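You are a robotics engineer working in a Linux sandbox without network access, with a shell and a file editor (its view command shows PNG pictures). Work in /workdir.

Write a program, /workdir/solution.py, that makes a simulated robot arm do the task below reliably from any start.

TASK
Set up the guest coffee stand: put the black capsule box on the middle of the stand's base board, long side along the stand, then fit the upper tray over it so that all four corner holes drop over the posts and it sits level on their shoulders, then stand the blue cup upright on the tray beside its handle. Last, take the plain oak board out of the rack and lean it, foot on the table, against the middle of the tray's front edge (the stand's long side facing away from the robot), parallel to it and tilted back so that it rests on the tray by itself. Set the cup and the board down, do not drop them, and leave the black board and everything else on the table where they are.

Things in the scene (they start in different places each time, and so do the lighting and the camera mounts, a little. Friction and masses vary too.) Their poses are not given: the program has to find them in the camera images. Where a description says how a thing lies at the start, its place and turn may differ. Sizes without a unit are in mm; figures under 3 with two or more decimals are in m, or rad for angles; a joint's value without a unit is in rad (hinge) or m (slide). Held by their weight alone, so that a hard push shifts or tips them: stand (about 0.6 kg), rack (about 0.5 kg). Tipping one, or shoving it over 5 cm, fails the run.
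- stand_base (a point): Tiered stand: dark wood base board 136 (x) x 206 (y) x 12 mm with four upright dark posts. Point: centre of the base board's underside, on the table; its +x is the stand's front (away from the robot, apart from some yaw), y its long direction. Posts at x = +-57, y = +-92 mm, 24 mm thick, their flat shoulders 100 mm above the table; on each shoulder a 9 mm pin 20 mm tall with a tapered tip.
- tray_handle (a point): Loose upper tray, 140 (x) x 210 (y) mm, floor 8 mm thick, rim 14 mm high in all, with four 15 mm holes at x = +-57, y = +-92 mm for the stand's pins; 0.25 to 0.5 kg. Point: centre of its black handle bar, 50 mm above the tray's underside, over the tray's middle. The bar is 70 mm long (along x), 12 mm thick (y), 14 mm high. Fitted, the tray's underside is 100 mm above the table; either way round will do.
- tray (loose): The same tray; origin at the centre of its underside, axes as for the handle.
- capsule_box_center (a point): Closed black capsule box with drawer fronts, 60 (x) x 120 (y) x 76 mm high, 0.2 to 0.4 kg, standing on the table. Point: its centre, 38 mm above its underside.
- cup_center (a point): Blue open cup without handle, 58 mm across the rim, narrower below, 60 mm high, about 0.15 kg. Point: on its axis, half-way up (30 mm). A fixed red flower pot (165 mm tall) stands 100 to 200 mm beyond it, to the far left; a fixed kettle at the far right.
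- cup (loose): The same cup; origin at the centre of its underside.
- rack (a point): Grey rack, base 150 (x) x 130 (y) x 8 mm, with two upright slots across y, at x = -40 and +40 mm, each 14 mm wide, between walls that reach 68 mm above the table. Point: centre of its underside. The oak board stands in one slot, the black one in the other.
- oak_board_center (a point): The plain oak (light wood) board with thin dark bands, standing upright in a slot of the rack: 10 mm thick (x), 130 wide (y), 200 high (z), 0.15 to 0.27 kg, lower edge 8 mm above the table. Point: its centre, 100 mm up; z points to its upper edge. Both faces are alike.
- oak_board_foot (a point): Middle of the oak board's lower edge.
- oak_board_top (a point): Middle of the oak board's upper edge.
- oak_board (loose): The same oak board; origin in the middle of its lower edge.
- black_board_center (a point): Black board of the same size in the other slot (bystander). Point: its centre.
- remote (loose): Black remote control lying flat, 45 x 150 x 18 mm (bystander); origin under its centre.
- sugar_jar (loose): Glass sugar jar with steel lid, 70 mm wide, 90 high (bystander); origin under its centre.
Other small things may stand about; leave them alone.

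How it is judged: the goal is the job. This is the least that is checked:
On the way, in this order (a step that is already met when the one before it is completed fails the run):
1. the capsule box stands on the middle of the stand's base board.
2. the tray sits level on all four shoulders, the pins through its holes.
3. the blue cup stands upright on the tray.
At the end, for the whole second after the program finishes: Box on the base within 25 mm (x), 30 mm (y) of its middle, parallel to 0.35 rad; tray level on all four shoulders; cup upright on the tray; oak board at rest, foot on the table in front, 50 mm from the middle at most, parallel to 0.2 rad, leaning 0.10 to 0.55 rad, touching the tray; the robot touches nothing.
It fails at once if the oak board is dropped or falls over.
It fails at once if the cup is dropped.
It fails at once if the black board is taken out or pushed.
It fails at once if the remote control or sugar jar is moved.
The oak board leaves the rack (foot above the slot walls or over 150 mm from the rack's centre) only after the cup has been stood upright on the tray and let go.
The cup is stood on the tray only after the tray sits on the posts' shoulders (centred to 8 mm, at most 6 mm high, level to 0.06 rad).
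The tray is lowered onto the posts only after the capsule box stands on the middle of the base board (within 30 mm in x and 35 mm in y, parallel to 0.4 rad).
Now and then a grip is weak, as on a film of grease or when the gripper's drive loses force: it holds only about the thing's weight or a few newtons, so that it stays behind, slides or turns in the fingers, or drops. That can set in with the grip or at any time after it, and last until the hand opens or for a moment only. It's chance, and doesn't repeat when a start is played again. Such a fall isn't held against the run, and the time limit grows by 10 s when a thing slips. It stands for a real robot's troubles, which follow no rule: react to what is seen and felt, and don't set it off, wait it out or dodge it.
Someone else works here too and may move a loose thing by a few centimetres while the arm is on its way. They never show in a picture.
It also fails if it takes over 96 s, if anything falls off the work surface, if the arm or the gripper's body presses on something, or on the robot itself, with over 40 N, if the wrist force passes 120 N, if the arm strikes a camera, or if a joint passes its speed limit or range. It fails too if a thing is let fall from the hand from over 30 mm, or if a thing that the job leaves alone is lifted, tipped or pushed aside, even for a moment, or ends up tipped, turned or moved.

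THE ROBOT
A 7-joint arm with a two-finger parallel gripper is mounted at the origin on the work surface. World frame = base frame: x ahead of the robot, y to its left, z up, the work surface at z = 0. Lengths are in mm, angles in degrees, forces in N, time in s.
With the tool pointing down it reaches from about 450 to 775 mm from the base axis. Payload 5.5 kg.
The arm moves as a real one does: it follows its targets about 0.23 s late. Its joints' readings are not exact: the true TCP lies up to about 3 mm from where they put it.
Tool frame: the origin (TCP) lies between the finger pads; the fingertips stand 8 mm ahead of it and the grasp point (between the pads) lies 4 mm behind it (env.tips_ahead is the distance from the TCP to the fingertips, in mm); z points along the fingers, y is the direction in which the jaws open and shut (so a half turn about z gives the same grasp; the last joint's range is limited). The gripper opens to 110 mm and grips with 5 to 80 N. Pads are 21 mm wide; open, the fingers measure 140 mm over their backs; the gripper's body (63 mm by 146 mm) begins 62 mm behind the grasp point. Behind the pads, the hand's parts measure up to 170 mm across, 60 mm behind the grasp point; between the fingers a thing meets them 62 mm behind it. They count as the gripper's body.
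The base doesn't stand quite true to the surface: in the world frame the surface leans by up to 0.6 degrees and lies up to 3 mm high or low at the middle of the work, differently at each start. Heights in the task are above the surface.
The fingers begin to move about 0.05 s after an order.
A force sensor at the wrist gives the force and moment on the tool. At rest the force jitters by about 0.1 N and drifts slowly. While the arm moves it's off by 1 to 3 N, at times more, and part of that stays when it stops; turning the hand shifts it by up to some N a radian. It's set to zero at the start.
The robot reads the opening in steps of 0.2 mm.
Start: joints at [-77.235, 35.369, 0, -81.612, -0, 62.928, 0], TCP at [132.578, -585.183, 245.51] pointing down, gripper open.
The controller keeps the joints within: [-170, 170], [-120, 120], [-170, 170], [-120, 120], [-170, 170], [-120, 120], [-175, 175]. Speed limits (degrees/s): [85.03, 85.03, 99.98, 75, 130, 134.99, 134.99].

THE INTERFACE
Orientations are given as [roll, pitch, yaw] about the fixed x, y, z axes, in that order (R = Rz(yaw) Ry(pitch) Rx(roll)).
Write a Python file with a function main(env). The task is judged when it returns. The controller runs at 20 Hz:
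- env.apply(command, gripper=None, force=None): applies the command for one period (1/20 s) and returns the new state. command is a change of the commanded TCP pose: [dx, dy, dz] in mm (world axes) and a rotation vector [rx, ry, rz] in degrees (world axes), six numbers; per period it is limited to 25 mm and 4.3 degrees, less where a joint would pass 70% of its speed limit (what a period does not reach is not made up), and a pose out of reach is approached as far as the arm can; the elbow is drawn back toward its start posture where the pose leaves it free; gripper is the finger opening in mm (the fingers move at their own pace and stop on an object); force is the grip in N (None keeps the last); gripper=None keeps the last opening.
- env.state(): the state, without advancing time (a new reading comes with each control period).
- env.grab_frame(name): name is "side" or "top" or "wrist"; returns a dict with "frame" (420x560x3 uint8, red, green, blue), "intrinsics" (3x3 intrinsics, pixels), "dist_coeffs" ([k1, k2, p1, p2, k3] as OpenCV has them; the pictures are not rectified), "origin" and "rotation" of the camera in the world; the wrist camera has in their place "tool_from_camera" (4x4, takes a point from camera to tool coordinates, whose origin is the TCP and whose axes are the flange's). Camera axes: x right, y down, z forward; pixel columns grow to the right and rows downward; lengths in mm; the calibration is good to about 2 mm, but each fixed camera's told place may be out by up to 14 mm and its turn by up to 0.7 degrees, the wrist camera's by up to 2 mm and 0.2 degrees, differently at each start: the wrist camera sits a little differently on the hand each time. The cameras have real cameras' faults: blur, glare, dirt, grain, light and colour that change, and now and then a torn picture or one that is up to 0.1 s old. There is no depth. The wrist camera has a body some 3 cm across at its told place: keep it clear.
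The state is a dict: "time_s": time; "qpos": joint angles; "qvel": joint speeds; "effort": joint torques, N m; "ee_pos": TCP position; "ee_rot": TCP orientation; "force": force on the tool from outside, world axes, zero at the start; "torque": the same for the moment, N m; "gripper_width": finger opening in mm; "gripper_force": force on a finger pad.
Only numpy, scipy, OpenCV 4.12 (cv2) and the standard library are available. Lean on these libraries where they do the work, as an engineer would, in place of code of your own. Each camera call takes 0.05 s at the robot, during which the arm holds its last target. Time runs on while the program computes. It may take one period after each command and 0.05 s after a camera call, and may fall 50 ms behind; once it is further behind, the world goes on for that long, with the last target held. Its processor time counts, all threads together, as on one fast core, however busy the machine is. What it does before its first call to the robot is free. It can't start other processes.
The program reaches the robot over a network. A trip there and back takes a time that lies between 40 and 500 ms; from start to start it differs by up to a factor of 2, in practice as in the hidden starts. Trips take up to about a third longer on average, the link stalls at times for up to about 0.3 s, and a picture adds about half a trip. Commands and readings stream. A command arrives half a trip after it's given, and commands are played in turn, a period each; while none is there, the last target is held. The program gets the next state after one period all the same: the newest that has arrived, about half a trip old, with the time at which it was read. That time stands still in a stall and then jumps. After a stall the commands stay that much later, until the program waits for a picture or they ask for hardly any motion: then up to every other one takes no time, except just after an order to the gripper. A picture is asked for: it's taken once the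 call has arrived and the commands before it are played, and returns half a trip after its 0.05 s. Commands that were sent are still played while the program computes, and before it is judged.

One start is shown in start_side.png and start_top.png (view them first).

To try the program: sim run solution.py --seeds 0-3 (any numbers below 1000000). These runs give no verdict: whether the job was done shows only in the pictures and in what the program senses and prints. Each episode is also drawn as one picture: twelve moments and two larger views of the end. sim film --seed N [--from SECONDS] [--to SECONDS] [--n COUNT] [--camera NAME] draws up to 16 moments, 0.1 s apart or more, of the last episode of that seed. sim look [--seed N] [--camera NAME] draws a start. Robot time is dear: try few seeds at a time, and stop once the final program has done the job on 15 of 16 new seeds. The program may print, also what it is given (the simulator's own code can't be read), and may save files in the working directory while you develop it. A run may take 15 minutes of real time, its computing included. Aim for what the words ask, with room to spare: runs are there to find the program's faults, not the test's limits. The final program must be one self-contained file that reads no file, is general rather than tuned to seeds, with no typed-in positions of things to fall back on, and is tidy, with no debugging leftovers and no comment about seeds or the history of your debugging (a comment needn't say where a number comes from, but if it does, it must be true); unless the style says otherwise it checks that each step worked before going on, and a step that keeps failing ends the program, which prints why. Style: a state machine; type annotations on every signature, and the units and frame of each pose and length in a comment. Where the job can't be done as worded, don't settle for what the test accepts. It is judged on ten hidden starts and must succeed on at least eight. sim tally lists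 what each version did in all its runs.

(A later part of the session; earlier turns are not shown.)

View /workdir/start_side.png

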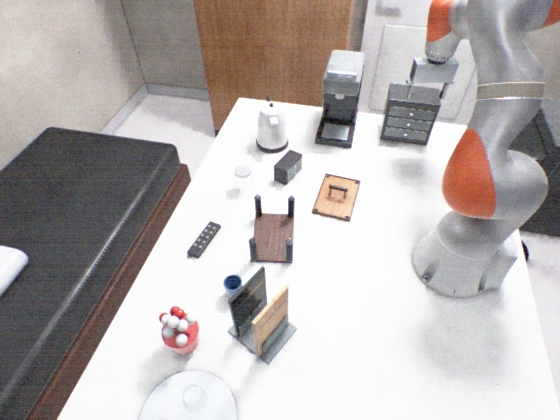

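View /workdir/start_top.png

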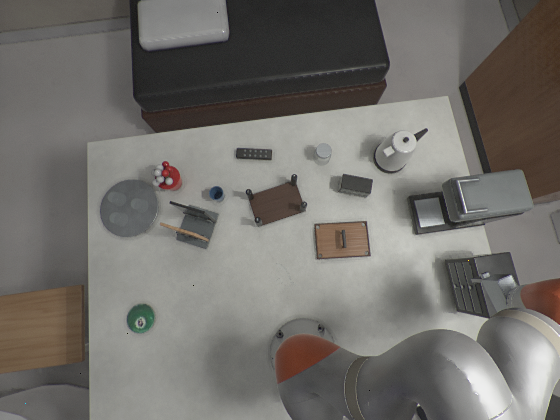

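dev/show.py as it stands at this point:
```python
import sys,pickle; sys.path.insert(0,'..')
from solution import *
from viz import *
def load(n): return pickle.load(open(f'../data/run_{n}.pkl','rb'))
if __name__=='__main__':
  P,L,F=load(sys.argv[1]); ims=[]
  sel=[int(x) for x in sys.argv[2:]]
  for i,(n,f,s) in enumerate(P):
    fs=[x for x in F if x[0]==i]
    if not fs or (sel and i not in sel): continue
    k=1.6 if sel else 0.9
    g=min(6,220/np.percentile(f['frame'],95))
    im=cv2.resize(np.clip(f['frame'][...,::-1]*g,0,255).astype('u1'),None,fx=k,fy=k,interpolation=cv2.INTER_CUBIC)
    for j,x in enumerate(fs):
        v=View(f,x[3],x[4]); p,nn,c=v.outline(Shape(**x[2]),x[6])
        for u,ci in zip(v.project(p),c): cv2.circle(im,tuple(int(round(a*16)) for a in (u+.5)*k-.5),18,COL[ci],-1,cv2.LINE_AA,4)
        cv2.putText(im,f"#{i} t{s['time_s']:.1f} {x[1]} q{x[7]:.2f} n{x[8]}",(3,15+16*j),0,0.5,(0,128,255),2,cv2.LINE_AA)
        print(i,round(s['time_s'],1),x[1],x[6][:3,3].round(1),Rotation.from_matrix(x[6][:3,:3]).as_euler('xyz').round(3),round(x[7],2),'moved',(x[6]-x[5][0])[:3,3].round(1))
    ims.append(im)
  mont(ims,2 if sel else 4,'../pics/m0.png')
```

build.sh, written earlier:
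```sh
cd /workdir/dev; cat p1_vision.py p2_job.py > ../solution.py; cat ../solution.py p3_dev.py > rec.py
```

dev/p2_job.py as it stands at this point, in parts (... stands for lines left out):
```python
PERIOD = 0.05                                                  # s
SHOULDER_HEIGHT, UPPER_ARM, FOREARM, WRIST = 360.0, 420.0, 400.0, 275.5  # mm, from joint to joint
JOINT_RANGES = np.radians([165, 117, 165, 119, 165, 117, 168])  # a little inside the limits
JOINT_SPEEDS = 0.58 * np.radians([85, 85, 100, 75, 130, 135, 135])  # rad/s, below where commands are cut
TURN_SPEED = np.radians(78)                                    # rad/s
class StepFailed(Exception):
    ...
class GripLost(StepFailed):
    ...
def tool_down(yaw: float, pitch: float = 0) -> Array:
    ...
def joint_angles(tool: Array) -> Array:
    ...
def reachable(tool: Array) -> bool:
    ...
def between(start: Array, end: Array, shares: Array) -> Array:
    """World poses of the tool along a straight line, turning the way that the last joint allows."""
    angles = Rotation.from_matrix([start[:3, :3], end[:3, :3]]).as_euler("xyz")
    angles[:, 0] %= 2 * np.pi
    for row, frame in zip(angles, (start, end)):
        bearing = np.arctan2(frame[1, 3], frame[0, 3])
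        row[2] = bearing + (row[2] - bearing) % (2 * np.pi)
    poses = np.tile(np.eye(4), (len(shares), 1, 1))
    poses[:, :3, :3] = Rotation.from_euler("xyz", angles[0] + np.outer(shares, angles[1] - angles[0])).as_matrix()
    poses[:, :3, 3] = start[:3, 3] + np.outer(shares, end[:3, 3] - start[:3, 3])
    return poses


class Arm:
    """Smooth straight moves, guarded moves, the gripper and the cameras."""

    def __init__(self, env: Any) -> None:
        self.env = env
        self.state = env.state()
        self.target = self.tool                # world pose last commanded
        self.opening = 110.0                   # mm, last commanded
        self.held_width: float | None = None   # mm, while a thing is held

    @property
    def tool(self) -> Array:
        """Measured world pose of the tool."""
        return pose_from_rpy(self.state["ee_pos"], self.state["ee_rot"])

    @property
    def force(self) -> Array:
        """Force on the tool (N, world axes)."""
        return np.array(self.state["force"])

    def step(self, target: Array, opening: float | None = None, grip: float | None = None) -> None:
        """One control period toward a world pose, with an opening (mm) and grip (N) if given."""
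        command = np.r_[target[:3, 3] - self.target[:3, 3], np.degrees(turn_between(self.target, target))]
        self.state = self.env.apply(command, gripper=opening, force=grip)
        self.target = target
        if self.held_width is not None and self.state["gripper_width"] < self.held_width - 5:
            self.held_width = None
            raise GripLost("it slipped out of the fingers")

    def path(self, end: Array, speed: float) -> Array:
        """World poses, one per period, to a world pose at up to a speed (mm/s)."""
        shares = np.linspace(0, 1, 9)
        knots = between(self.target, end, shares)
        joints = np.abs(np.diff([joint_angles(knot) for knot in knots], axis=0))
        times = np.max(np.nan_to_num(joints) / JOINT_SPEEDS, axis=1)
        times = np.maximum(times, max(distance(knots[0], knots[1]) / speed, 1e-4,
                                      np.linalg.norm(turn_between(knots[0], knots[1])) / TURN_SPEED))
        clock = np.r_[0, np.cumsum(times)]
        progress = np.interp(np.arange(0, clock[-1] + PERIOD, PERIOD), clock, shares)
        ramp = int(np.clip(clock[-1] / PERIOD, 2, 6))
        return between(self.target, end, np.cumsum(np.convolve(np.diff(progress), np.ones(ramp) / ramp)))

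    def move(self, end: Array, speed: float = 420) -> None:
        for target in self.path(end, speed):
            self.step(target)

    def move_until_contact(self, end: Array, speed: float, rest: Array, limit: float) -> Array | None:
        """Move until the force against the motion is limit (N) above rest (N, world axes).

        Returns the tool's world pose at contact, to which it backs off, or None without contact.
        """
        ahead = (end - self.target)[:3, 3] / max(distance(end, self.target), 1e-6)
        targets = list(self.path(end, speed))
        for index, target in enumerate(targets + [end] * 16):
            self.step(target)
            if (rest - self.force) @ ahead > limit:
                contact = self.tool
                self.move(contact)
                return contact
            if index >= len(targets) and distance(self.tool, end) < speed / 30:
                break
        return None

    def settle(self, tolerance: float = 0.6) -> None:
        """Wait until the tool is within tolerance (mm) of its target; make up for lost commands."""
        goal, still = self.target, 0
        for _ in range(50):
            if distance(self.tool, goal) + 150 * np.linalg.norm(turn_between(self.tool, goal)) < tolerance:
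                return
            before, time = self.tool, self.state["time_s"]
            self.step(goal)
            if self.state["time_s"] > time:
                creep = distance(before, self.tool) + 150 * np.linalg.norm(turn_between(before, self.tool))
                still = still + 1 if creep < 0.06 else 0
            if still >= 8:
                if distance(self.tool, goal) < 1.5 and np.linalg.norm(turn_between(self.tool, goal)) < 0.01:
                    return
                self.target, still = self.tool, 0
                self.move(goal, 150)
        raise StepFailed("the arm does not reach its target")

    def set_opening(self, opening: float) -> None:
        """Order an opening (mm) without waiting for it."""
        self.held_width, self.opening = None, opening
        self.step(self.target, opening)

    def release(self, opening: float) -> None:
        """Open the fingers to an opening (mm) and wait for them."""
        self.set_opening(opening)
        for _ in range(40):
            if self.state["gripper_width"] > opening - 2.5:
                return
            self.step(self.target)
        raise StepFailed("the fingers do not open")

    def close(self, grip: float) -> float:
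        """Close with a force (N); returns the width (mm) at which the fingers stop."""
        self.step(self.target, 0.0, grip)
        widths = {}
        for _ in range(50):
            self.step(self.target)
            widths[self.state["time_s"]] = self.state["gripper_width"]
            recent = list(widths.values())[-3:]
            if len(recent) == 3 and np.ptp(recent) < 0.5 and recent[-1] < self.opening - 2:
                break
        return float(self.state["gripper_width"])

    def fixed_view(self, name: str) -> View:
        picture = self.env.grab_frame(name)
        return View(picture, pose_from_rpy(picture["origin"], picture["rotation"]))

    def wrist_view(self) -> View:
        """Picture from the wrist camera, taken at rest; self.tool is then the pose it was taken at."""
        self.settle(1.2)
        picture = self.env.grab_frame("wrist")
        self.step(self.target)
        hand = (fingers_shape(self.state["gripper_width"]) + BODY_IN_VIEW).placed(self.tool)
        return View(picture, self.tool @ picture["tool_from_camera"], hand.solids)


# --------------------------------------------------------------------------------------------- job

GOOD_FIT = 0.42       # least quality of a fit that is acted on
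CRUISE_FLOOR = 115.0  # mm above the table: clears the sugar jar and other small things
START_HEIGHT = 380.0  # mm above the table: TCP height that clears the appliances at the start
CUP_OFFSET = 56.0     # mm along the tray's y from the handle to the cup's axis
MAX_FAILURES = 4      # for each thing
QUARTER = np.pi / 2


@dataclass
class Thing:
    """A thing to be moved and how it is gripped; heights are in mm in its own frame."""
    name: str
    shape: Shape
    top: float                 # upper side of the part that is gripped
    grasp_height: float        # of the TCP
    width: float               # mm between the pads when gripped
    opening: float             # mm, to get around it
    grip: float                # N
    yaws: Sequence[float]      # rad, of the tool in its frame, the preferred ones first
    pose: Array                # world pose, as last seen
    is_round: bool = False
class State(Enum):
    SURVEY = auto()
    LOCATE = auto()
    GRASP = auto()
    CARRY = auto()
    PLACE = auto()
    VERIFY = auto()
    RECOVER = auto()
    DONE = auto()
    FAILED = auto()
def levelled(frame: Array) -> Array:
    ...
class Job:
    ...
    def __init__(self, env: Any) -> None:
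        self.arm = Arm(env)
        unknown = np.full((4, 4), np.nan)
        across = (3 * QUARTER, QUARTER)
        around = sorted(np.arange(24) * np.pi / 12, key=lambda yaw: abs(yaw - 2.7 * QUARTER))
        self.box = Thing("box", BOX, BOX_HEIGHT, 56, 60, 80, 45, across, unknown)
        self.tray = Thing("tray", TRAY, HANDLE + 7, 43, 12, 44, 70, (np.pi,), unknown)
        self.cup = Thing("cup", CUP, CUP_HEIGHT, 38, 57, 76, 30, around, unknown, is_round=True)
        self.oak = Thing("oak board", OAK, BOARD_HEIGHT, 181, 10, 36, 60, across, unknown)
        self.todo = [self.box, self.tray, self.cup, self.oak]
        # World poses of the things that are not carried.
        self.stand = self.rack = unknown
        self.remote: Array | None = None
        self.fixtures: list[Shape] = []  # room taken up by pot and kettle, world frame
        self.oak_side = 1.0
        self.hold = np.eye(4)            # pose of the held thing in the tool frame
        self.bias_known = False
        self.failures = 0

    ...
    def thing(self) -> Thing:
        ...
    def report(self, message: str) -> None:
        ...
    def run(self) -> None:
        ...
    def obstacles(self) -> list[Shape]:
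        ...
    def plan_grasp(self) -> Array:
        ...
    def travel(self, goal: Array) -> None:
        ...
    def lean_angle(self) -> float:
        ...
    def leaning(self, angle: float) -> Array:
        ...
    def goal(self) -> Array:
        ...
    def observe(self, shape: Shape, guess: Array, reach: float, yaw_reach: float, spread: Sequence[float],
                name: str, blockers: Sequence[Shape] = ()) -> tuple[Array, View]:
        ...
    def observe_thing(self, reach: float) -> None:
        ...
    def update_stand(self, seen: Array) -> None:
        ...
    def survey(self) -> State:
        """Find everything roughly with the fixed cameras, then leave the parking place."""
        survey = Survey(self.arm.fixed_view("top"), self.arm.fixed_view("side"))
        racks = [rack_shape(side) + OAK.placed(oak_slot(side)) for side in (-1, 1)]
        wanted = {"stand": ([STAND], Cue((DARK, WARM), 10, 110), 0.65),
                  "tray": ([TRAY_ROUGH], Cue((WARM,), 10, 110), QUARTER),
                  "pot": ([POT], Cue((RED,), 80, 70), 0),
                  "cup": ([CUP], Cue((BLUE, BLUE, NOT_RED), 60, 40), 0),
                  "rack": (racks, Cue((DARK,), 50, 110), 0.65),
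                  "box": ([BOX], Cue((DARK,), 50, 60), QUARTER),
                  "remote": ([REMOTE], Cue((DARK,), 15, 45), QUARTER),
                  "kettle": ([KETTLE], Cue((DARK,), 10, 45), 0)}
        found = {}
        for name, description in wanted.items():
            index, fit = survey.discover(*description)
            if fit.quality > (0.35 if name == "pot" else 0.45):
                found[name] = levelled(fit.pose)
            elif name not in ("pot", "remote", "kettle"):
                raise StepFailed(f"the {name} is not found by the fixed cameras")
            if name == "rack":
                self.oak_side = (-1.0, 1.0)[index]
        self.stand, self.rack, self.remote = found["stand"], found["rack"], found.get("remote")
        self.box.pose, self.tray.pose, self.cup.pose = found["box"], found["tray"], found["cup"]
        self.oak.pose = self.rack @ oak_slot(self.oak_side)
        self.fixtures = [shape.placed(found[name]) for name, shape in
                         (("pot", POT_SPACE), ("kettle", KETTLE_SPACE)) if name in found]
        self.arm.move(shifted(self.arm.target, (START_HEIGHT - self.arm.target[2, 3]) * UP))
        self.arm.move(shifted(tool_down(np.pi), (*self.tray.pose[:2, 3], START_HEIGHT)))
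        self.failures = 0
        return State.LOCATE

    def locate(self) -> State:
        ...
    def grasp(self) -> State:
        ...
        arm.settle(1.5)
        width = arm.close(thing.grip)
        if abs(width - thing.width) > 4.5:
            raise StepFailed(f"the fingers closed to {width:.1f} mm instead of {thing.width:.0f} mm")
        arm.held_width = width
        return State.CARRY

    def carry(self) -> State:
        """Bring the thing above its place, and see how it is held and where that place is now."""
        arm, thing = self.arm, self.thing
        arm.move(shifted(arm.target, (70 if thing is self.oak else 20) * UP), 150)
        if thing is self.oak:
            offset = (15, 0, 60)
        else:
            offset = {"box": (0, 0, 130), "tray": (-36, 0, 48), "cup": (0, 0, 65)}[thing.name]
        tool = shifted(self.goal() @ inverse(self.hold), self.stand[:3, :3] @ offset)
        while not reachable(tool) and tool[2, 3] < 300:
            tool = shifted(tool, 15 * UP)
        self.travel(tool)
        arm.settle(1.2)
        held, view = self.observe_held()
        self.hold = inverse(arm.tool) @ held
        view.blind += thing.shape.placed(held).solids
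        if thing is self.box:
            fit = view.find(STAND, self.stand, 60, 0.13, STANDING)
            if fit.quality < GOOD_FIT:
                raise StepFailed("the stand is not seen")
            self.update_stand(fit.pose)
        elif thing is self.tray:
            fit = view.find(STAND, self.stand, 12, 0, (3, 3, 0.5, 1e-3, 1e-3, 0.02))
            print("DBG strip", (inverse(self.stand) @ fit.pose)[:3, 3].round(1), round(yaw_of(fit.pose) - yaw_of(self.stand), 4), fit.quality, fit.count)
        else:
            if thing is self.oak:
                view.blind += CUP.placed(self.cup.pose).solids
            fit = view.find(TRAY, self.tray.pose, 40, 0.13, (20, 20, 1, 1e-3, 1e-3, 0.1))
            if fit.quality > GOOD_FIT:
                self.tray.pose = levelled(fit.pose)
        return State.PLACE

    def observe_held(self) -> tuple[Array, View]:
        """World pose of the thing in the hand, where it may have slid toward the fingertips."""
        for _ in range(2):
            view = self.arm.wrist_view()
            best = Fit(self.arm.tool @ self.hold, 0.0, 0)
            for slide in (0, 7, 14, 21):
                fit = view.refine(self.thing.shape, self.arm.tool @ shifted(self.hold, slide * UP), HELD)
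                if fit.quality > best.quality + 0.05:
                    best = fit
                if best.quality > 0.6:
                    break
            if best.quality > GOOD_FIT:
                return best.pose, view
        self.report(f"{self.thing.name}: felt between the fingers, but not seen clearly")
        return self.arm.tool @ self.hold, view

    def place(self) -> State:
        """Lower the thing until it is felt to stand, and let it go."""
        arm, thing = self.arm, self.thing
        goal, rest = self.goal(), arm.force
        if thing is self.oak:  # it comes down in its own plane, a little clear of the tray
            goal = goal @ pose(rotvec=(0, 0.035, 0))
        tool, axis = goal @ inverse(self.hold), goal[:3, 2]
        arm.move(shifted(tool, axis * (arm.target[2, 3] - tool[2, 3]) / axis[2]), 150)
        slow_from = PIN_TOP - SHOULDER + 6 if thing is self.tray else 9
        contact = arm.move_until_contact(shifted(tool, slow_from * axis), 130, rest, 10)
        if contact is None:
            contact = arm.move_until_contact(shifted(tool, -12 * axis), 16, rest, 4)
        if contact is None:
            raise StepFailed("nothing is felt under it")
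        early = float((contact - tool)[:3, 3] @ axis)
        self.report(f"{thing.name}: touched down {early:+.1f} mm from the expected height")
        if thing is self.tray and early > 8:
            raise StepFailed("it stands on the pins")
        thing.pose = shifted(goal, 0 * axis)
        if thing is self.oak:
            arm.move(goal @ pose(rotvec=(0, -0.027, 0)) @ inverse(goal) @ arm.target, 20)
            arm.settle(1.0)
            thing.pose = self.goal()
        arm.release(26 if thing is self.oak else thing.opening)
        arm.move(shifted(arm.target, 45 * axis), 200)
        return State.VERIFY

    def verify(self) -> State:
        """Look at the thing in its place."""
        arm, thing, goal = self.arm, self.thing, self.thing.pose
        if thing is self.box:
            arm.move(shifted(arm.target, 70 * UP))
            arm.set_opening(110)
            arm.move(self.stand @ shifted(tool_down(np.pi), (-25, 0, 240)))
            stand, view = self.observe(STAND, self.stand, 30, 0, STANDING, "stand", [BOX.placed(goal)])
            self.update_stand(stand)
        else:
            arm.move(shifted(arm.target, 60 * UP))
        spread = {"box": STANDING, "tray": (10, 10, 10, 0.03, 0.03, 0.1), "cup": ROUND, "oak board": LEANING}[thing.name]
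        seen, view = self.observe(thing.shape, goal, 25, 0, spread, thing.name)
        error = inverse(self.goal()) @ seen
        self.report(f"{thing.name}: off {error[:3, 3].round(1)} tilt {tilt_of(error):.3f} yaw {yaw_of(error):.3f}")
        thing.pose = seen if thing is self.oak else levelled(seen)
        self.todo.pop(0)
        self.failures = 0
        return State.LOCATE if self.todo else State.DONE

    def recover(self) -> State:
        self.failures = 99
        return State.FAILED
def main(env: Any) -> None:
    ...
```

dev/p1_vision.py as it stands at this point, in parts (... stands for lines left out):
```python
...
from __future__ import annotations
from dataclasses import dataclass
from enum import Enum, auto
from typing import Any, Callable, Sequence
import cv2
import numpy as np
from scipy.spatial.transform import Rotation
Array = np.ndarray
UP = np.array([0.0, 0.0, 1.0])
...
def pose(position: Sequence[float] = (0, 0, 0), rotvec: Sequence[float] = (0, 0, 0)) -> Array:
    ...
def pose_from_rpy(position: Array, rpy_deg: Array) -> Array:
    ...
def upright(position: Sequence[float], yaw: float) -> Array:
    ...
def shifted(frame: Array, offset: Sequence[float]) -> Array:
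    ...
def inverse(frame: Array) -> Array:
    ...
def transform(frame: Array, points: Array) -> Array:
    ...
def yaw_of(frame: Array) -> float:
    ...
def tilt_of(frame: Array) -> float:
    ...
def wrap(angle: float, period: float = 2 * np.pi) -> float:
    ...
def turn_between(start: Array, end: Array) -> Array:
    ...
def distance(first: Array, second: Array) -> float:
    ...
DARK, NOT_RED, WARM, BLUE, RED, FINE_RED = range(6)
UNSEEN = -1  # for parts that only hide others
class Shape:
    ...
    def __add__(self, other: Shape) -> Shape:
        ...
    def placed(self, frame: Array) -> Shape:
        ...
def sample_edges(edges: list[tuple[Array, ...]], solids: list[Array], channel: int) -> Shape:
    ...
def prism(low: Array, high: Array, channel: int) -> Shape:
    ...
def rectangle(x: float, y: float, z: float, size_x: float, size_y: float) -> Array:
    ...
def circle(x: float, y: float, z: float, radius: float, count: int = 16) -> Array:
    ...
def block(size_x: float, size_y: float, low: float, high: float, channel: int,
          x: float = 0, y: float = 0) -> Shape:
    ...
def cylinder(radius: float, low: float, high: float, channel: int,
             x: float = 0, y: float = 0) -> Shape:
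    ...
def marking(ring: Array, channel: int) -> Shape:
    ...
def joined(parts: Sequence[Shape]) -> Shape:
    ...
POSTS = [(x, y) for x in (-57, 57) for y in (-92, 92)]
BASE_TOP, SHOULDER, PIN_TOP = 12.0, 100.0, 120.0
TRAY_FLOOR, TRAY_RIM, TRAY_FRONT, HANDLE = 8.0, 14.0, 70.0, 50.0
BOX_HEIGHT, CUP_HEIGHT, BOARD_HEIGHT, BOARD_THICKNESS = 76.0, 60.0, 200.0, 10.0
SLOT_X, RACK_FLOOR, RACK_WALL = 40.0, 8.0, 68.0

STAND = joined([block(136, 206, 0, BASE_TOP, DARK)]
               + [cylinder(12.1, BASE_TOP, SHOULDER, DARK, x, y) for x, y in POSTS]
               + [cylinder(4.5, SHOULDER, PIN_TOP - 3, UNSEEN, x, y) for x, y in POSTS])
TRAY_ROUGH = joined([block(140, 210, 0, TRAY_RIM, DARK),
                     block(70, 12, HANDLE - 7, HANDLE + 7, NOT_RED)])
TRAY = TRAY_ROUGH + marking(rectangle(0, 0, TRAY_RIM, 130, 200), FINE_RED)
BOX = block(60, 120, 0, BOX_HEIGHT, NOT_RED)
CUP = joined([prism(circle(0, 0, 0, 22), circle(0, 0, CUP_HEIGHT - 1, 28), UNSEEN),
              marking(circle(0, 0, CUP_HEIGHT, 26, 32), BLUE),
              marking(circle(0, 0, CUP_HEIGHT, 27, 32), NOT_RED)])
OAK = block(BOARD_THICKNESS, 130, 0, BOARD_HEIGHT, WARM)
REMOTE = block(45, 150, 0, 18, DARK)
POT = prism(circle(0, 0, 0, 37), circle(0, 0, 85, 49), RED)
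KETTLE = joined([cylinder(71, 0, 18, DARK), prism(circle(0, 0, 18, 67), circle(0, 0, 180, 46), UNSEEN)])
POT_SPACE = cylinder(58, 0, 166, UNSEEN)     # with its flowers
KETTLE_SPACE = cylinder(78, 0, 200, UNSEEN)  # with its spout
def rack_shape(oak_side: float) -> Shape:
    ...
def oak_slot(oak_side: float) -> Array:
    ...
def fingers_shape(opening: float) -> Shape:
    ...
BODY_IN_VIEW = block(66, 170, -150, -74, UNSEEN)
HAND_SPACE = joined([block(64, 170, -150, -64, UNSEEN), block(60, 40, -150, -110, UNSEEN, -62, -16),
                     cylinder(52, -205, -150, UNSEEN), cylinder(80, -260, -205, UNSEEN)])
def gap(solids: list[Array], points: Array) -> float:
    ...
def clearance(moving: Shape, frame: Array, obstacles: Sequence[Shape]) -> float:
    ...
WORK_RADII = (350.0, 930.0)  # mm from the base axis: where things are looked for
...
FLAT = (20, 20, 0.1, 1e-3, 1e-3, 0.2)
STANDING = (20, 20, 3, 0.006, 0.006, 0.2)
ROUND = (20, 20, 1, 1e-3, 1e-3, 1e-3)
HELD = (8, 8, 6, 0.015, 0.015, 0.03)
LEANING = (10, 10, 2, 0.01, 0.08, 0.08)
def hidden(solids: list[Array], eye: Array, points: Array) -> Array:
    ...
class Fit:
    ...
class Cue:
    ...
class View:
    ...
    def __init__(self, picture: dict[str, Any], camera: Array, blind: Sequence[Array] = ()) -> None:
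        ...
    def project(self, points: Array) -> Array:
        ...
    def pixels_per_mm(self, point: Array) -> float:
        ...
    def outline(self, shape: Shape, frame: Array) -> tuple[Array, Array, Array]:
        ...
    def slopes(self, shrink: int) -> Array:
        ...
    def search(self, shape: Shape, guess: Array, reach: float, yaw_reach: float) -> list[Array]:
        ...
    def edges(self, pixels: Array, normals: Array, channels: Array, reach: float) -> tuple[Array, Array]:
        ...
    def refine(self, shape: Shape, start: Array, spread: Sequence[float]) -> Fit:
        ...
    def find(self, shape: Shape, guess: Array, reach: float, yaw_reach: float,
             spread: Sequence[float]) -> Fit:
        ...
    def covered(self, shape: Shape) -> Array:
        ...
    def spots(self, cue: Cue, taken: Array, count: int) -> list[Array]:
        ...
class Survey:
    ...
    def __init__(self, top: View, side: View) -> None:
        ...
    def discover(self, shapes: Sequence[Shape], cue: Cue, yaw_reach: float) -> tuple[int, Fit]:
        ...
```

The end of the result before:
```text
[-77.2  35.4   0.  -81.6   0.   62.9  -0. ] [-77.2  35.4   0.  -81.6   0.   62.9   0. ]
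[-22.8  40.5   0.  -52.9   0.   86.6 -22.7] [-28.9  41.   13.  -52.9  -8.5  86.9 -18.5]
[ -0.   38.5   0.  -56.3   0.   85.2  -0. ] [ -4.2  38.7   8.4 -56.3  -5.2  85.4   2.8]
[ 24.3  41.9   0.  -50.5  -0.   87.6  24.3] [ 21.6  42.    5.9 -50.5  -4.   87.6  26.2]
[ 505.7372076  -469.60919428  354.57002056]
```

```bash
cd /workdir; sed -i 's/START_HEIGHT = 380.0/START_HEIGHT = 420.0/' dev/p2_job.py; sh dev/build.sh; sim run dev/rec.py --seeds 16
```

```text
seed 16: ran (20.61 s, 1.31 s of it while the program computed)
  peaks (forces smoothed over 0.04 s; joint_speed as a share of its limit): {'wrist_N': 63.76, 'joint_speed': 0.58}; upsets: ['capsule_box was moved 20 mm at 4.8 s']
  printed:
     13.1 s  box: felt between the fingers, but not seen clearly
     15.6 s  box: touched down +2.8 mm from the expected height
     19.3 s  box: VERIFY failed: the box is not seen where expected (fit 0.29)
     19.3 s  giving up: the box step failed 99 times
    cpu 2.4 BOX:0.75 BOX:0.68 BOX:0.36 BOX:0.38 BOX:0.29 BOX:0.22 BOX:0.42 BOX:0.42 BOX:0.31 BOX:0.31 STAND:0.62 STAND:0.77 BOX:0.33 BOX:0.30 BOX:0.29
    /workdir/data/run_298028.pkl
seed 16 drawn, picture: /workdir/pics/film_26_16.png
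1 run
```

```bash
cd /workdir/dev; python3 show.py 298028; cat > lg.py <<'E'
from show import *
P,L,F=load(sys.argv[1]); a,b=map(float,sys.argv[2:4])
for c,g,s in L:
    if a<=s['time_s']<=b: print(f"{s['time_s']:.2f}",c[:3].round(1),g,s['ee_pos'].round(1),s['force'].round(1),round(s['gripper_width'],1),round(s['gripper_force'],1))
E
python3 lg.py 298028 7.5 10.5;python3 lg.py 298028 14 16.5
```

View /workdir/pics/m0.png

```text
2 5.8 BOX [ 673.1 -294.1    3.3] [-0.001  0.001  0.045] 0.75 moved [29.5  4.   3.3]
3 7.4 BOX [ 673.6 -297.2    3.8] [ 0.    -0.001  0.041] 0.68 moved [ 0.5 -3.2  0.5]
4 12.8 BOX [462.7  -9.3 141.9] [-0.007 -0.001 -0.07 ] 0.36 moved [ 0.8  1.6 -0. ]
4 12.8 BOX [462.8  -8.9 141.7] [-0.004 -0.002 -0.069] 0.38 moved [0.9 2.  6.8]
4 12.8 BOX [464.5 -10.  126.9] [-0.007  0.001 -0.065] 0.29 moved [ 2.6  0.8 -1. ]
4 12.8 BOX [463.3 -10.6 120.5] [-0.004  0.002 -0.079] 0.22 moved [ 1.4  0.2 -0.4]
5 13.0 BOX [463.1  -9.2 142.3] [-0.009 -0.001 -0.063] 0.42 moved [1.2 1.5 0.4]
5 13.0 BOX [462.5  -8.9 142. ] [-0.008  0.002 -0.069] 0.42 moved [0.7 1.8 7.1]
5 13.0 BOX [464.7 -10.3 126.5] [-0.007 -0.001 -0.065] 0.31 moved [ 2.8  0.5 -1.4]
5 13.0 BOX [465.1 -10.6 119.9] [-0.006  0.    -0.07 ] 0.31 moved [ 3.3  0.2 -1. ]
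5 13.0 STAND [472.5   0.6  -0. ] [-0.001  0.    -0.087] 0.62 moved [10.5 11.3 -0. ]
6 18.6 STAND [4.728e+02 6.000e-01 3.000e-01] [-0.    -0.001 -0.089] 0.77 moved [0.3 0.1 0.3]
7 18.8 BOX [465.7 -23.4  12.4] [ 0.    -0.    -0.092] 0.33 moved [ -6.9 -24.    0.5]
8 19.0 BOX [461.2  19.4  12. ] [ 0.     0.    -0.086] 0.3 moved [-11.3  18.9  -0. ]
9 19.2 BOX [465.7 -23.4  12.4] [ 0.    0.   -0.09] 0.29 moved [ -6.8 -24.    0.4]
7.54 [ 0.2 -1.6  0.2] None [ 673.1 -294.1  107.4] [ 0.   1.2 -0. ] 80.0 0.0
7.59 [ 0.   0.  -0.6] None [ 673.1 -294.1  107.4] [-0.1  1.4  0. ] 80.0 0.0
7.64 [ 0.   0.  -1.2] None [ 673.2 -294.4  107.5] [ 0.1  1.6 -0.1] 80.0 0.0
7.69 [ 0.   0.  -1.8] None [ 673.3 -295.1  107.5] [ 0.3  1.1 -0.3] 80.0 0.0
7.74 [ 0.   0.  -2.3] None [ 673.3 -295.7  107.5] [0.4 0.9 0. ] 80.0 0.0
7.79 [ 0.   0.  -2.9] None [ 673.4 -296.2  107.1] [-0.1  1.   0.3] 80.0 0.0
7.84 [ 0.   0.  -3.5] None [ 673.5 -296.5  106.5] [0.  0.8 0.3] 80.0 0.0
7.89 [ 0.   0.  -3.5] None [ 673.5 -296.7  105.3] [0.2 1.2 0.5] 80.0 0.0
7.94 [ 0.   0.  -3.5] None [ 673.5 -296.9  103.8] [0.2 1.2 0.1] 80.0 0.0
7.94 [ 0.   0.  -3.5] None [ 673.5 -296.9  103.8] [0.2 1.2 0.1] 80.0 0.0
7.94 [ 0.   0.  -3.5] None [ 673.5 -296.9  103.8] [0.2 1.2 0.1] 80.0 0.0
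7.94 [ 0.   0.  -3.5] None [ 673.5 -296.9  103.8] [0.2 1.2 0.1] 80.0 0.0
8.14 [ 0.   0.  -3.5] None [ 673.5 -297.1   94.4] [-0.3  1.7 -0.7] 80.0 0.0
8.19 [ 0.   0.  -3.5] None [ 673.5 -297.2   92.6] [ 0.3  0.8 -0.1] 80.0 0.0
8.24 [ 0.   0.  -3.3] None [ 673.6 -297.2   91.1] [-0.1  0.7  0.4] 80.0 0.0
8.29 [ 0.   0.  -2.8] None [ 673.6 -297.2   89.4] [-0.1  1.2  0.7] 80.0 0.0
8.34 [ 0.   0.  -2.2] None [ 673.6 -297.3   87.2] [-0.6  1.1  0.7] 80.0 0.0
8.39 [ 0.   0.  -1.6] None [ 673.6 -297.2   84.7] [-0.2  0.6  1. ] 80.0 0.0
8.44 [ 0.  0. -1.] None [ 673.6 -297.3   81.8] [-0.3  1.2  0.2] 80.0 0.0
8.49 [ 0.   0.  -0.4] None [ 673.6 -297.3   78.8] [-0.6  1.4 -0.3] 80.0 0.0
8.53 [ 0.  0. -0.] None [ 673.6 -297.2   76.2] [-0.3  1.1 -0.4] 80.0 0.0
8.59 [0. 0. 0.] None [ 673.6 -297.2   72.6] [-0.1  1.4  0.1] 80.0 0.0
8.64 [0. 0. 0.] None [ 673.5 -297.2   69.7] [ 0.2  1.2 -0.3] 80.0 0.0
8.69 [0. 0. 0.] None [ 673.6 -297.2   67.3] [ 0.5  1.1 -0.8] 80.0 0.0
8.74 [0. 0. 0.] None [ 673.5 -297.2   65.2] [ 0.5  1.1 -0.7] 80.0 0.0
8.79 [0. 0. 0.] None [ 673.5 -297.3   63.6] [ 0.3  1.  -0.6] 80.0 0.0
8.82 [0. 0. 0.] None [ 673.5 -297.2   62.7] [ 0.4  1.  -0.2] 80.0 0.0
8.82 [0. 0. 0.] None [ 673.5 -297.2   62.7] [ 0.4  1.  -0.2] 80.0 0.0
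8.82 [0. 0. 0.] None [ 673.5 -297.2   62.7] [ 0.4  1.  -0.2] 80.0 0.0
8.82 [0. 0. 0.] None [ 673.5 -297.2   62.7] [ 0.4  1.  -0.2] 80.0 0.0
9.04 [0. 0. 0.] None [ 673.5 -297.3   60.4] [0.2 1.3 0. ] 80.0 0.0
9.08 [0. 0. 0.] 0.0 [ 673.6 -297.2   60.2] [0.2 1.6 0.2] 80.0 0.0
9.14 [0. 0. 0.] None [ 673.5 -297.2   60.1] [0.1 1.3 0. ] 80.0 0.0
9.19 [0. 0. 0.] None [ 673.5 -297.2   60. ] [0.  1.3 0.1] 80.0 0.0
9.23 [0. 0. 0.] None [ 673.5 -297.2   60. ] [-0.1  1.3  0.1] 80.0 0.0
9.29 [0. 0. 0.] None [ 673.5 -297.2   59.9] [0.2 1.3 0.1] 80.0 0.0
9.34 [0. 0. 0.] None [ 673.6 -297.2   59.9] [0.1 1.3 0.2] 70.8 0.0
9.39 [0. 0. 0.] None [ 673.5 -297.2   59.9] [ 1.3 -0.2 -1.3] 59.8 45.0
9.44 [0. 0. 0.] None [ 673.5 -297.3   59.9] [-0.5  1.4  0.4] 59.8 45.0
9.49 [0. 0. 0.] None [ 673.5 -297.2   59.9] [-0.4  1.2  0.5] 59.8 45.0
9.54 [0.  0.  3.8] None [ 673.5 -297.2   59.9] [-0.4  1.3  0.4] 59.8 45.0
9.59 [0.  0.  7.5] None [ 673.5 -297.3   59.9] [-0.5  1.4  0.5] 59.8 45.0
9.63 [0.  0.  6.2] None [ 673.5 -297.3   59.9] [-0.5  1.3  0.6] 59.8 45.0
9.68 [0.  0.  2.5] None [ 673.6 -297.2   59.9] [-0.5  1.3  0.5] 59.8 45.0
9.74 [0.  0.  2.8] None [ 673.5 -297.3   59.9] [-0.3  1.2  0.4] 59.8 45.0
9.79 [0.  0.  5.5] None [ 673.5 -297.2   60.1] [ 0.2  1.2 -4.8] 59.8 45.0
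9.84 [0.  0.  8.2] None [ 673.3 -297.1   61. ] [ 0.4  1.  -5.7] 59.8 45.0
9.89 [ 0.  0. 11.] None [ 673.3 -297.1   63.5] [ 0.2  1.1 -4.7] 59.8 45.0
9.94 [ 0.   0.  13.7] None [ 673.3 -297.2   67. ] [ 0.   1.5 -3.4] 59.8 45.0
9.99 [ 0.   0.  16.5] None [ 673.5 -297.2   70.6] [ 0.1  1.5 -4.2] 59.8 45.0
10.04 [ 0.   0.  15.8] None [ 673.5 -297.2   74.2] [ 0.1  1.1 -4.7] 59.8 45.0
10.08 [ 0.  0. 13.] None [ 673.4 -297.2   77.5] [ 0.3  1.1 -5.7] 59.8 45.0
10.14 [ 0.   0.  10.3] None [ 673.4 -297.2   83.4] [ 0.3  2.2 -5.6] 59.8 45.0
10.19 [0.  0.  7.5] None [ 673.4 -297.2   90.2] [ 0.3  1.9 -6.5] 59.8 45.0
10.24 [0.  0.  4.8] None [ 673.5 -297.2   98.9] [-0.6  0.9 -7.4] 59.8 45.0
10.29 [0. 0. 2.] None [ 673.5 -297.3  109.6] [-0.4  0.9 -5.8] 59.8 45.0
10.34 [-0.8  1.1  0. ] None [ 673.8 -297.3  121.7] [ 0.3  1.2 -4.4] 59.8 45.0
10.39 [-1.7  2.3  0.1] None [ 673.9 -297.5  134.2] [-1.   1.6 -3.8] 59.8 45.0
10.44 [-2.5  3.4  0.1] None [ 674.1 -297.6  146.4] [-0.2  2.5 -3. ] 59.8 45.0
10.48 [-3.4  4.6  0.1] None [ 674.1 -297.6  155.6] [-0.4  1.8 -2.5] 59.8 45.0
14.00 [ 0.   0.  -6.5] None [472.6   0.5 153.6] [-0.4  1.2 -4.4] 59.8 45.0
14.05 [ 0.   0.  -6.5] None [472.7   0.5 147.3] [ 0.   0.9 -4.4] 59.8 45.0
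14.09 [ 0.   0.  -6.5] None [472.7   0.5 142. ] [-0.2  1.5 -4.1] 59.8 45.0
14.15 [ 0.   0.  -6.5] None [472.7   0.5 134.5] [ 0.2  0.4 -3.5] 59.8 45.0
14.20 [ 0.   0.  -6.1] None [472.7   0.5 128.1] [ 0.6  1.8 -3.6] 59.8 45.0
14.25 [ 0.  0. -5.] None [472.7   0.5 121.6] [ 0.3  1.5 -3.3] 59.8 45.0
14.29 [ 0.   0.  -3.9] None [472.7   0.5 116.2] [-0.4  1.  -4.5] 59.8 45.0
14.35 [ 0.   0.  -2.8] None [472.7   0.5 108.8] [-0.3  1.6 -3.5] 59.8 45.0
14.40 [ 0.   0.  -1.8] None [472.7   0.5 102.7] [-0.   2.1 -4.4] 59.8 45.0
14.45 [ 0.   0.  -0.7] None [472.6   0.5  97. ] [ 0.3  1.3 -4.4] 59.8 45.0
14.50 [0. 0. 0.] None [472.6   0.6  92.1] [-0.1  2.2 -4.8] 59.8 45.0
14.55 [0. 0. 0.] None [472.5   0.5  87.9] [ 0.5  1.6 -5.3] 59.8 45.0
14.60 [0. 0. 0.] None [472.5   0.5  84.7] [-0.3  0.7 -5.1] 59.8 45.0
14.65 [0. 0. 0.] None [472.4   0.5  82.2] [ 0.1  1.2 -4.2] 59.8 45.0
14.70 [0. 0. 0.] None [472.4   0.5  80.5] [-0.   1.2 -4.3] 59.8 45.0
14.75 [ 0.   0.  -0.1] None [472.4   0.5  79.3] [ 0.3  1.4 -4. ] 59.8 45.0
14.80 [ 0.   0.  -0.3] None [472.4   0.6  78.5] [ 0.2  1.1 -4.3] 59.8 45.0
14.84 [ 0.   0.  -0.4] None [472.4   0.5  78. ] [ 0.2  1.2 -3.7] 59.8 45.0
14.89 [ 0.   0.  -0.5] None [472.4   0.5  77.6] [ 0.2  1.2 -3.7] 59.8 45.0
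14.95 [ 0.   0.  -0.7] None [472.4   0.5  77.3] [ 0.1  1.2 -3.5] 59.8 45.0
15.00 [ 0.   0.  -0.8] None [472.4   0.5  76.9] [ 0.2  1.3 -3.7] 59.8 45.0
15.05 [ 0.   0.  -0.8] None [472.4   0.5  76.6] [ 0.1  1.2 -3.4] 59.8 45.0
15.10 [ 0.   0.  -0.8] None [472.4   0.6  76.2] [ 0.1  1.3 -3.4] 59.8 45.0
15.15 [ 0.   0.  -0.8] None [472.4   0.5  75.7] [-0.1  1.1 -3.3] 59.8 45.0
15.20 [ 0.   0.  -0.8] None [472.4   0.5  75.1] [-0.1  1.3 -3.3] 59.8 45.0
15.25 [ 0.   0.  -0.8] None [472.4   0.5  74.4] [-0.2  1.1 -3.3] 59.8 45.0
15.29 [ 0.   0.  -0.8] None [472.4   0.5  73.8] [ 0.3  1.4 -3.8] 59.8 45.0
15.35 [ 0.   0.  -0.8] None [472.4   0.6  73. ] [-0.   1.2 -3.6] 59.8 45.0
15.40 [ 0.   0.  -0.8] None [472.4   0.6  72.3] [-0.2  1.1 -3.5] 59.8 45.0
15.45 [ 0.   0.  -0.8] None [472.4   0.6  71.5] [ 0.1  1.1 -3.9] 59.8 45.0
15.50 [ 0.   0.  -0.8] None [472.4   0.5  70.8] [-10.8   0.9  38.8] 59.8 45.0
15.55 [-0.1 -0.   2.3] None [472.3   0.5  70.5] [-17.2   1.   61.1] 59.8 45.0
15.60 [-0.1 -0.   2.3] None [472.3   0.5  69.9] [-17.2   1.5  62.4] 59.8 45.0
15.64 [0. 0. 0.] 80 [472.3   0.5  69.4] [-16.6   1.5  62.9] 59.8 45.0
15.70 [0. 0. 0.] None [472.3   0.6  69.1] [-16.3   1.5  59.9] 59.8 45.0
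15.75 [0. 0. 0.] None [472.5   0.5  69.1] [1.1 1.4 0.2] 64.7 0.0
15.80 [0. 0. 0.] None [472.5   0.5  69.3] [ 0.1  1.4 -0.1] 74.4 0.0
15.85 [0. 0. 0.] None [472.4   0.5  69.6] [-0.1  1.4  0.1] 78.0 0.0
15.90 [0.  0.  2.5] None [472.4   0.5  70. ] [0.1 1.3 0.3] 79.3 0.0
15.95 [0. 0. 5.] None [472.4   0.5  70.2] [0.2 1.1 0.2] 79.7 0.0
16.00 [0.  0.  7.5] None [472.4   0.5  70.5] [ 0.2  1.  -0.2] 80.0 0.0
16.05 [ 0.  0. 10.] None [472.3   0.5  71.1] [ 0.3  1.4 -0.7] 80.0 0.0
16.10 [0.  0.  8.8] None [472.3   0.5  72.7] [ 0.5  1.3 -1. ] 80.0 0.0
16.15 [0.  0.  6.2] None [472.3   0.5  75.7] [ 0.5  1.7 -1.4] 80.0 0.0
16.19 [0.  0.  3.7] None [472.3   0.5  79.3] [-0.6  1.3 -0.8] 80.0 0.0
16.25 [0.  0.  1.2] None [472.4   0.5  86. ] [-0.5  1.1 -0.7] 80.0 0.0
16.29 [0. 0. 7.] None [4.725e+02 4.000e-01 9.120e+01] [-0.6  1.7 -0. ] 80.0 0.0
16.35 [ 0.  0. 14.] None [4.726e+02 4.000e-01 9.830e+01] [0.2 0.8 0.7] 80.0 0.0
16.39 [ 0.  0. 21.] None [472.7   0.5 102.6] [0.7 1.9 0.5] 80.0 0.0
16.45 [ 0.   0.  16.3] None [472.6   0.5 108.8] [ 0.1  2.  -1.1] 80.0 0.0
16.50 [0.  0.  9.3] None [472.5   0.5 115.7] [ 0.1  1.7 -2.9] 80.0 0.0
```

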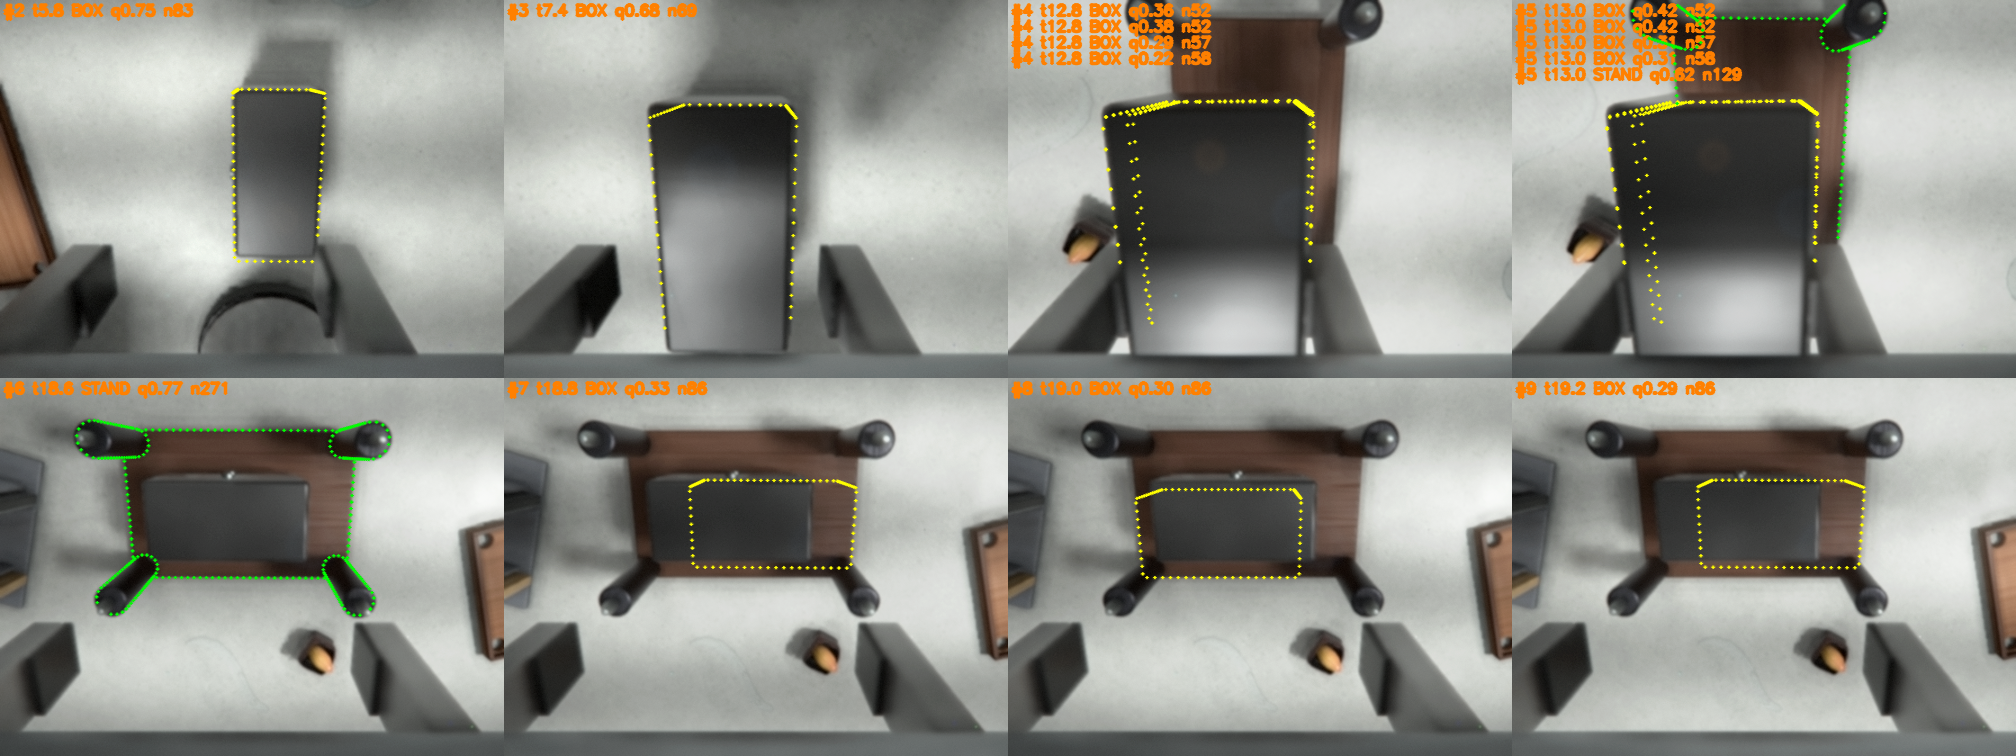

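```bash
cd /workdir/dev; python3 - <<'E'
s=open('p1_vision.py').read()
s=s.replace("BOX = block(60, 120, 0, BOX_HEIGHT, NOT_RED)\n","""# The box's sides mirror the table, so its top face counts too; on the brown base only hue shows it.
BOX, BOX_ON_STAND = (block(60, 120, 0, BOX_HEIGHT, channel) + marking(rectangle(0, 0, BOX_HEIGHT, 60, 120), channel)
                     for channel in (NOT_RED, BLUE))
BOX_ROUGH = block(60, 120, 0, BOX_HEIGHT, DARK)
""")
s=s.replace("HELD = (8","SEATED = (10, 10, 10, 0.03, 0.03, 0.1)\nHELD = (8")
open('p1_vision.py','w').write(s)
s=open('p2_job.py').read()
s=s.replace('"box": ([BOX],','"box": ([BOX_ROUGH],')
s=s.replace("Returns the tool's world pose at contact, to which it backs off, or None without contact.","Returns the tool's world pose at contact, or None without contact.")
s=s.replace("""                self.move(contact)
""","""                self.step(shifted(contact, ahead * min(0.1 * speed, 3)))  # about where it comes to rest
""")
s=s.replace("QUARTER = np.pi / 2\n","SOFT_GRIP = 20.0      # N: at touchdown the thing slides between the pads instead of being pressed\nQUARTER = np.pi / 2\n")
s=s.replace("80, 45, across","80, 40, across").replace("44, 70, (np.pi","44, 50, (np.pi").replace("36, 60, across","36, 45, across")
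a=s.index("    def carry(self)"); b=s.index("def main(")
s=s[:a]+'''    def carry(self) -> State:
        """Bring the thing above its place, and see where that place is now."""
        arm, thing = self.arm, self.thing
        arm.move(shifted(arm.target, (70 if thing is self.oak else 20) * UP), 150)
        tool = shifted(self.goal() @ inverse(self.hold), self.stand[:3, :3] @ thing.approach)
        while not reachable(tool) and tool[2, 3] < 300:
            tool = shifted(tool, 15 * UP)
        self.travel(tool)
        if thing is self.box:
            arm.settle(1.2)
            held = BOX.placed(arm.tool @ self.hold)
            self.update_stand(self.observe(STAND, self.stand, 60, 0.13, STANDING, "stand", [held])[0])
            return State.PLACE
        view = arm.wrist_view()
        self.update_hold(view)
        view.blind += thing.shape.placed(arm.tool @ self.hold).solids
        if thing is self.tray:
            fit = view.find(STAND, self.stand, 12, 0, (3, 3, 0.5, 1e-3, 1e-3, 0.02))
            print("DBG strip", (inverse(self.stand) @ fit.pose)[:3, 3].round(1), round(yaw_of(fit.pose) - yaw_of(self.stand), 4), fit.quality, fit.count)
        else:
            if thing is self.oak:
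                view.blind += CUP.placed(self.cup.pose).solids
            fit = view.find(TRAY, self.tray.pose, 40, 0.13, (20, 20, 1, 1e-3, 1e-3, 0.1))
            if fit.quality > GOOD_FIT:
                self.tray.pose = levelled(fit.pose)
        return State.PLACE

    def update_hold(self, view: View) -> None:
        """See how the thing sits in the hand; it may have slid toward the fingertips."""
        best = Fit(self.arm.tool @ self.hold, GOOD_FIT - 0.05, 0)
        for slide in (0, 7, 14):
            fit = view.refine(self.thing.shape, self.arm.tool @ shifted(self.hold, slide * UP), HELD)
            if fit.quality > best.quality + 0.05:
                best = fit
            if best.quality > 0.6:
                break
        change = inverse(self.arm.tool @ self.hold) @ best.pose
        print("DBG hold", change[:3, 3].round(1), Rotation.from_matrix(change[:3, :3]).as_rotvec().round(3), round(best.quality, 2))
        if self.thing is self.tray:
            self.hold = inverse(self.arm.tool) @ best.pose

    def place(self) -> State:
        """Lower the thing until it is felt to stand, and let it go."""
        arm, thing = self.arm, self.thing
        goal, rest = self.goal(), arm.force
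        if thing is self.oak:  # it comes down in its own plane, a little clear of the tray
            goal = goal @ pose(rotvec=(0, 0.035, 0))
        tool, axis = goal @ inverse(self.hold), goal[:3, 2]
        arm.step(arm.target, grip=SOFT_GRIP)
        arm.move(shifted(tool, axis * (arm.target[2, 3] - tool[2, 3]) / axis[2]), 150)
        slow_from = PIN_TOP - SHOULDER + 4 if thing is self.tray else 8
        contact = arm.move_until_contact(shifted(tool, slow_from * axis), 130, rest, 8)
        if contact is None:
            contact = arm.move_until_contact(shifted(tool, -12 * axis), 15, rest, 4)
        if contact is None:
            raise StepFailed("nothing is felt under it")
        early = float((contact - tool)[:3, 3] @ axis)
        self.report(f"{thing.name}: touched down {early:+.1f} mm from the expected height {(arm.force-rest).round(1)}")
        if thing is self.tray and early > 8:
            raise StepFailed("it stands on the pins")
        if thing is self.oak:
            arm.move(goal @ pose(rotvec=(0, -0.027, 0)) @ inverse(goal) @ arm.target, 20)
            arm.settle(1.0)
        thing.pose = self.goal()
        arm.release(26 if thing is self.oak else thing.opening)
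        arm.move(shifted(arm.target, 45 * axis), 200)
        return State.VERIFY

    def verify(self) -> State:
        """Look at the thing in its place."""
        arm, thing, goal = self.arm, self.thing, self.thing.pose
        arm.move(shifted(arm.target, 70 * UP))
        if thing is self.box:
            arm.set_opening(110)
            arm.move(self.stand @ shifted(tool_down(np.pi), (-25, 0, 240)))
            self.update_stand(self.observe(STAND, self.stand, 30, 0, STANDING, "stand", [BOX.placed(goal)])[0])
            seen = self.observe(BOX_ON_STAND, goal, 25, 0.13, STANDING, thing.name)[0]
        else:
            spread = SEATED if thing is self.tray else ROUND if thing is self.cup else LEANING
            seen = self.observe(thing.shape, goal, 25, 0, spread, thing.name)[0]
        error = inverse(self.goal()) @ seen
        self.report(f"{thing.name}: off {error[:3, 3].round(1)} tilt {tilt_of(error):.3f} yaw {yaw_of(error):.3f}")
        thing.pose = seen if thing is self.oak else levelled(seen)
        self.todo.pop(0)
        self.failures = 0
        return State.LOCATE if self.todo else State.DONE

    def recover(self) -> State:
        self.failures = 99
        return State.FAILED


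'''+s[b:]
s=s.replace("    pose: Array                # world pose, as last seen\n","    approach: Sequence[float]  # mm, stand axes: from its place to where it is brought first\n    pose: Array                # world pose, as last seen\n")
s=s.replace("40, across, unknown","40, across, (0, 0, 130), unknown").replace("(np.pi,), unknown","(np.pi,), (-36, 0, 48), unknown").replace("around, unknown","around, (0, 0, 65), unknown").replace("45, across, unknown","45, across, (15, 0, 60), unknown")
open('p2_job.py','w').write(s)
E
sh build.sh; cd ..; sim run dev/rec.py --seeds 16
```

```text
seed 16: ran (50.81 s, 1.26 s of it while the program computed)
  peaks (forces smoothed over 0.04 s; joint_speed as a share of its limit): {'wrist_N': 28.05, 'joint_speed': 0.59}; upsets: ['capsule_box was moved 20 mm at 4.6 s']
  printed:
     15.1 s  box: touched down +2.8 mm from the expected height [-8.5  0.3 31.6]
     18.7 s  box: off [-0.4  7.6  1.5] tilt 0.001 yaw -0.009
    DBG hold [-0.1 -0.8 -2.3] [-0.015  0.004 -0.005] 0.56
    DBG strip [-0.5  0.2  0. ] 0.0025 0.7805840948350298 123
     29.4 s  tray: touched down +1.0 mm from the expected height [-5.8  1.2 30.3]
     31.1 s  tray: off [-0.4  0.9  4.4] tilt 0.005 yaw 0.003
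    DBG hold [0. 0. 0.] [ 0. -0. -0.] 0.37
     47.4 s  cup: touched down -5.1 mm from the expected height [ 4.4  2.  18.8]
     49.5 s  cup: VERIFY failed: the cup is not seen where expected (fit 0.32)
     49.5 s  giving up: the cup step failed 99 times
    cpu 4.4 BOX:0.73 BOX:0.67 STAND:0.64 STAND:0.77 BOX_ON_STAND:0.41 BOX_ON_STAND:0.41 BOX_ON_STAND:0.43 TRAY:0.67 TRAY:0.46 TRAY:0.56 TRAY:0.55 TRAY:0.47 STAND:0.78 TRAY:0.62 CUP:0.52 CUP:0.45 CUP:0.36 CUP:0.15 CUP:0.18 TRAY:0.78 CUP:0.32 CUP:0.33 CUP:0.32
    /workdir/data/run_298028.pkl
seed 16 drawn, picture: /workdir/pics/film_27_16.png
1 run
```

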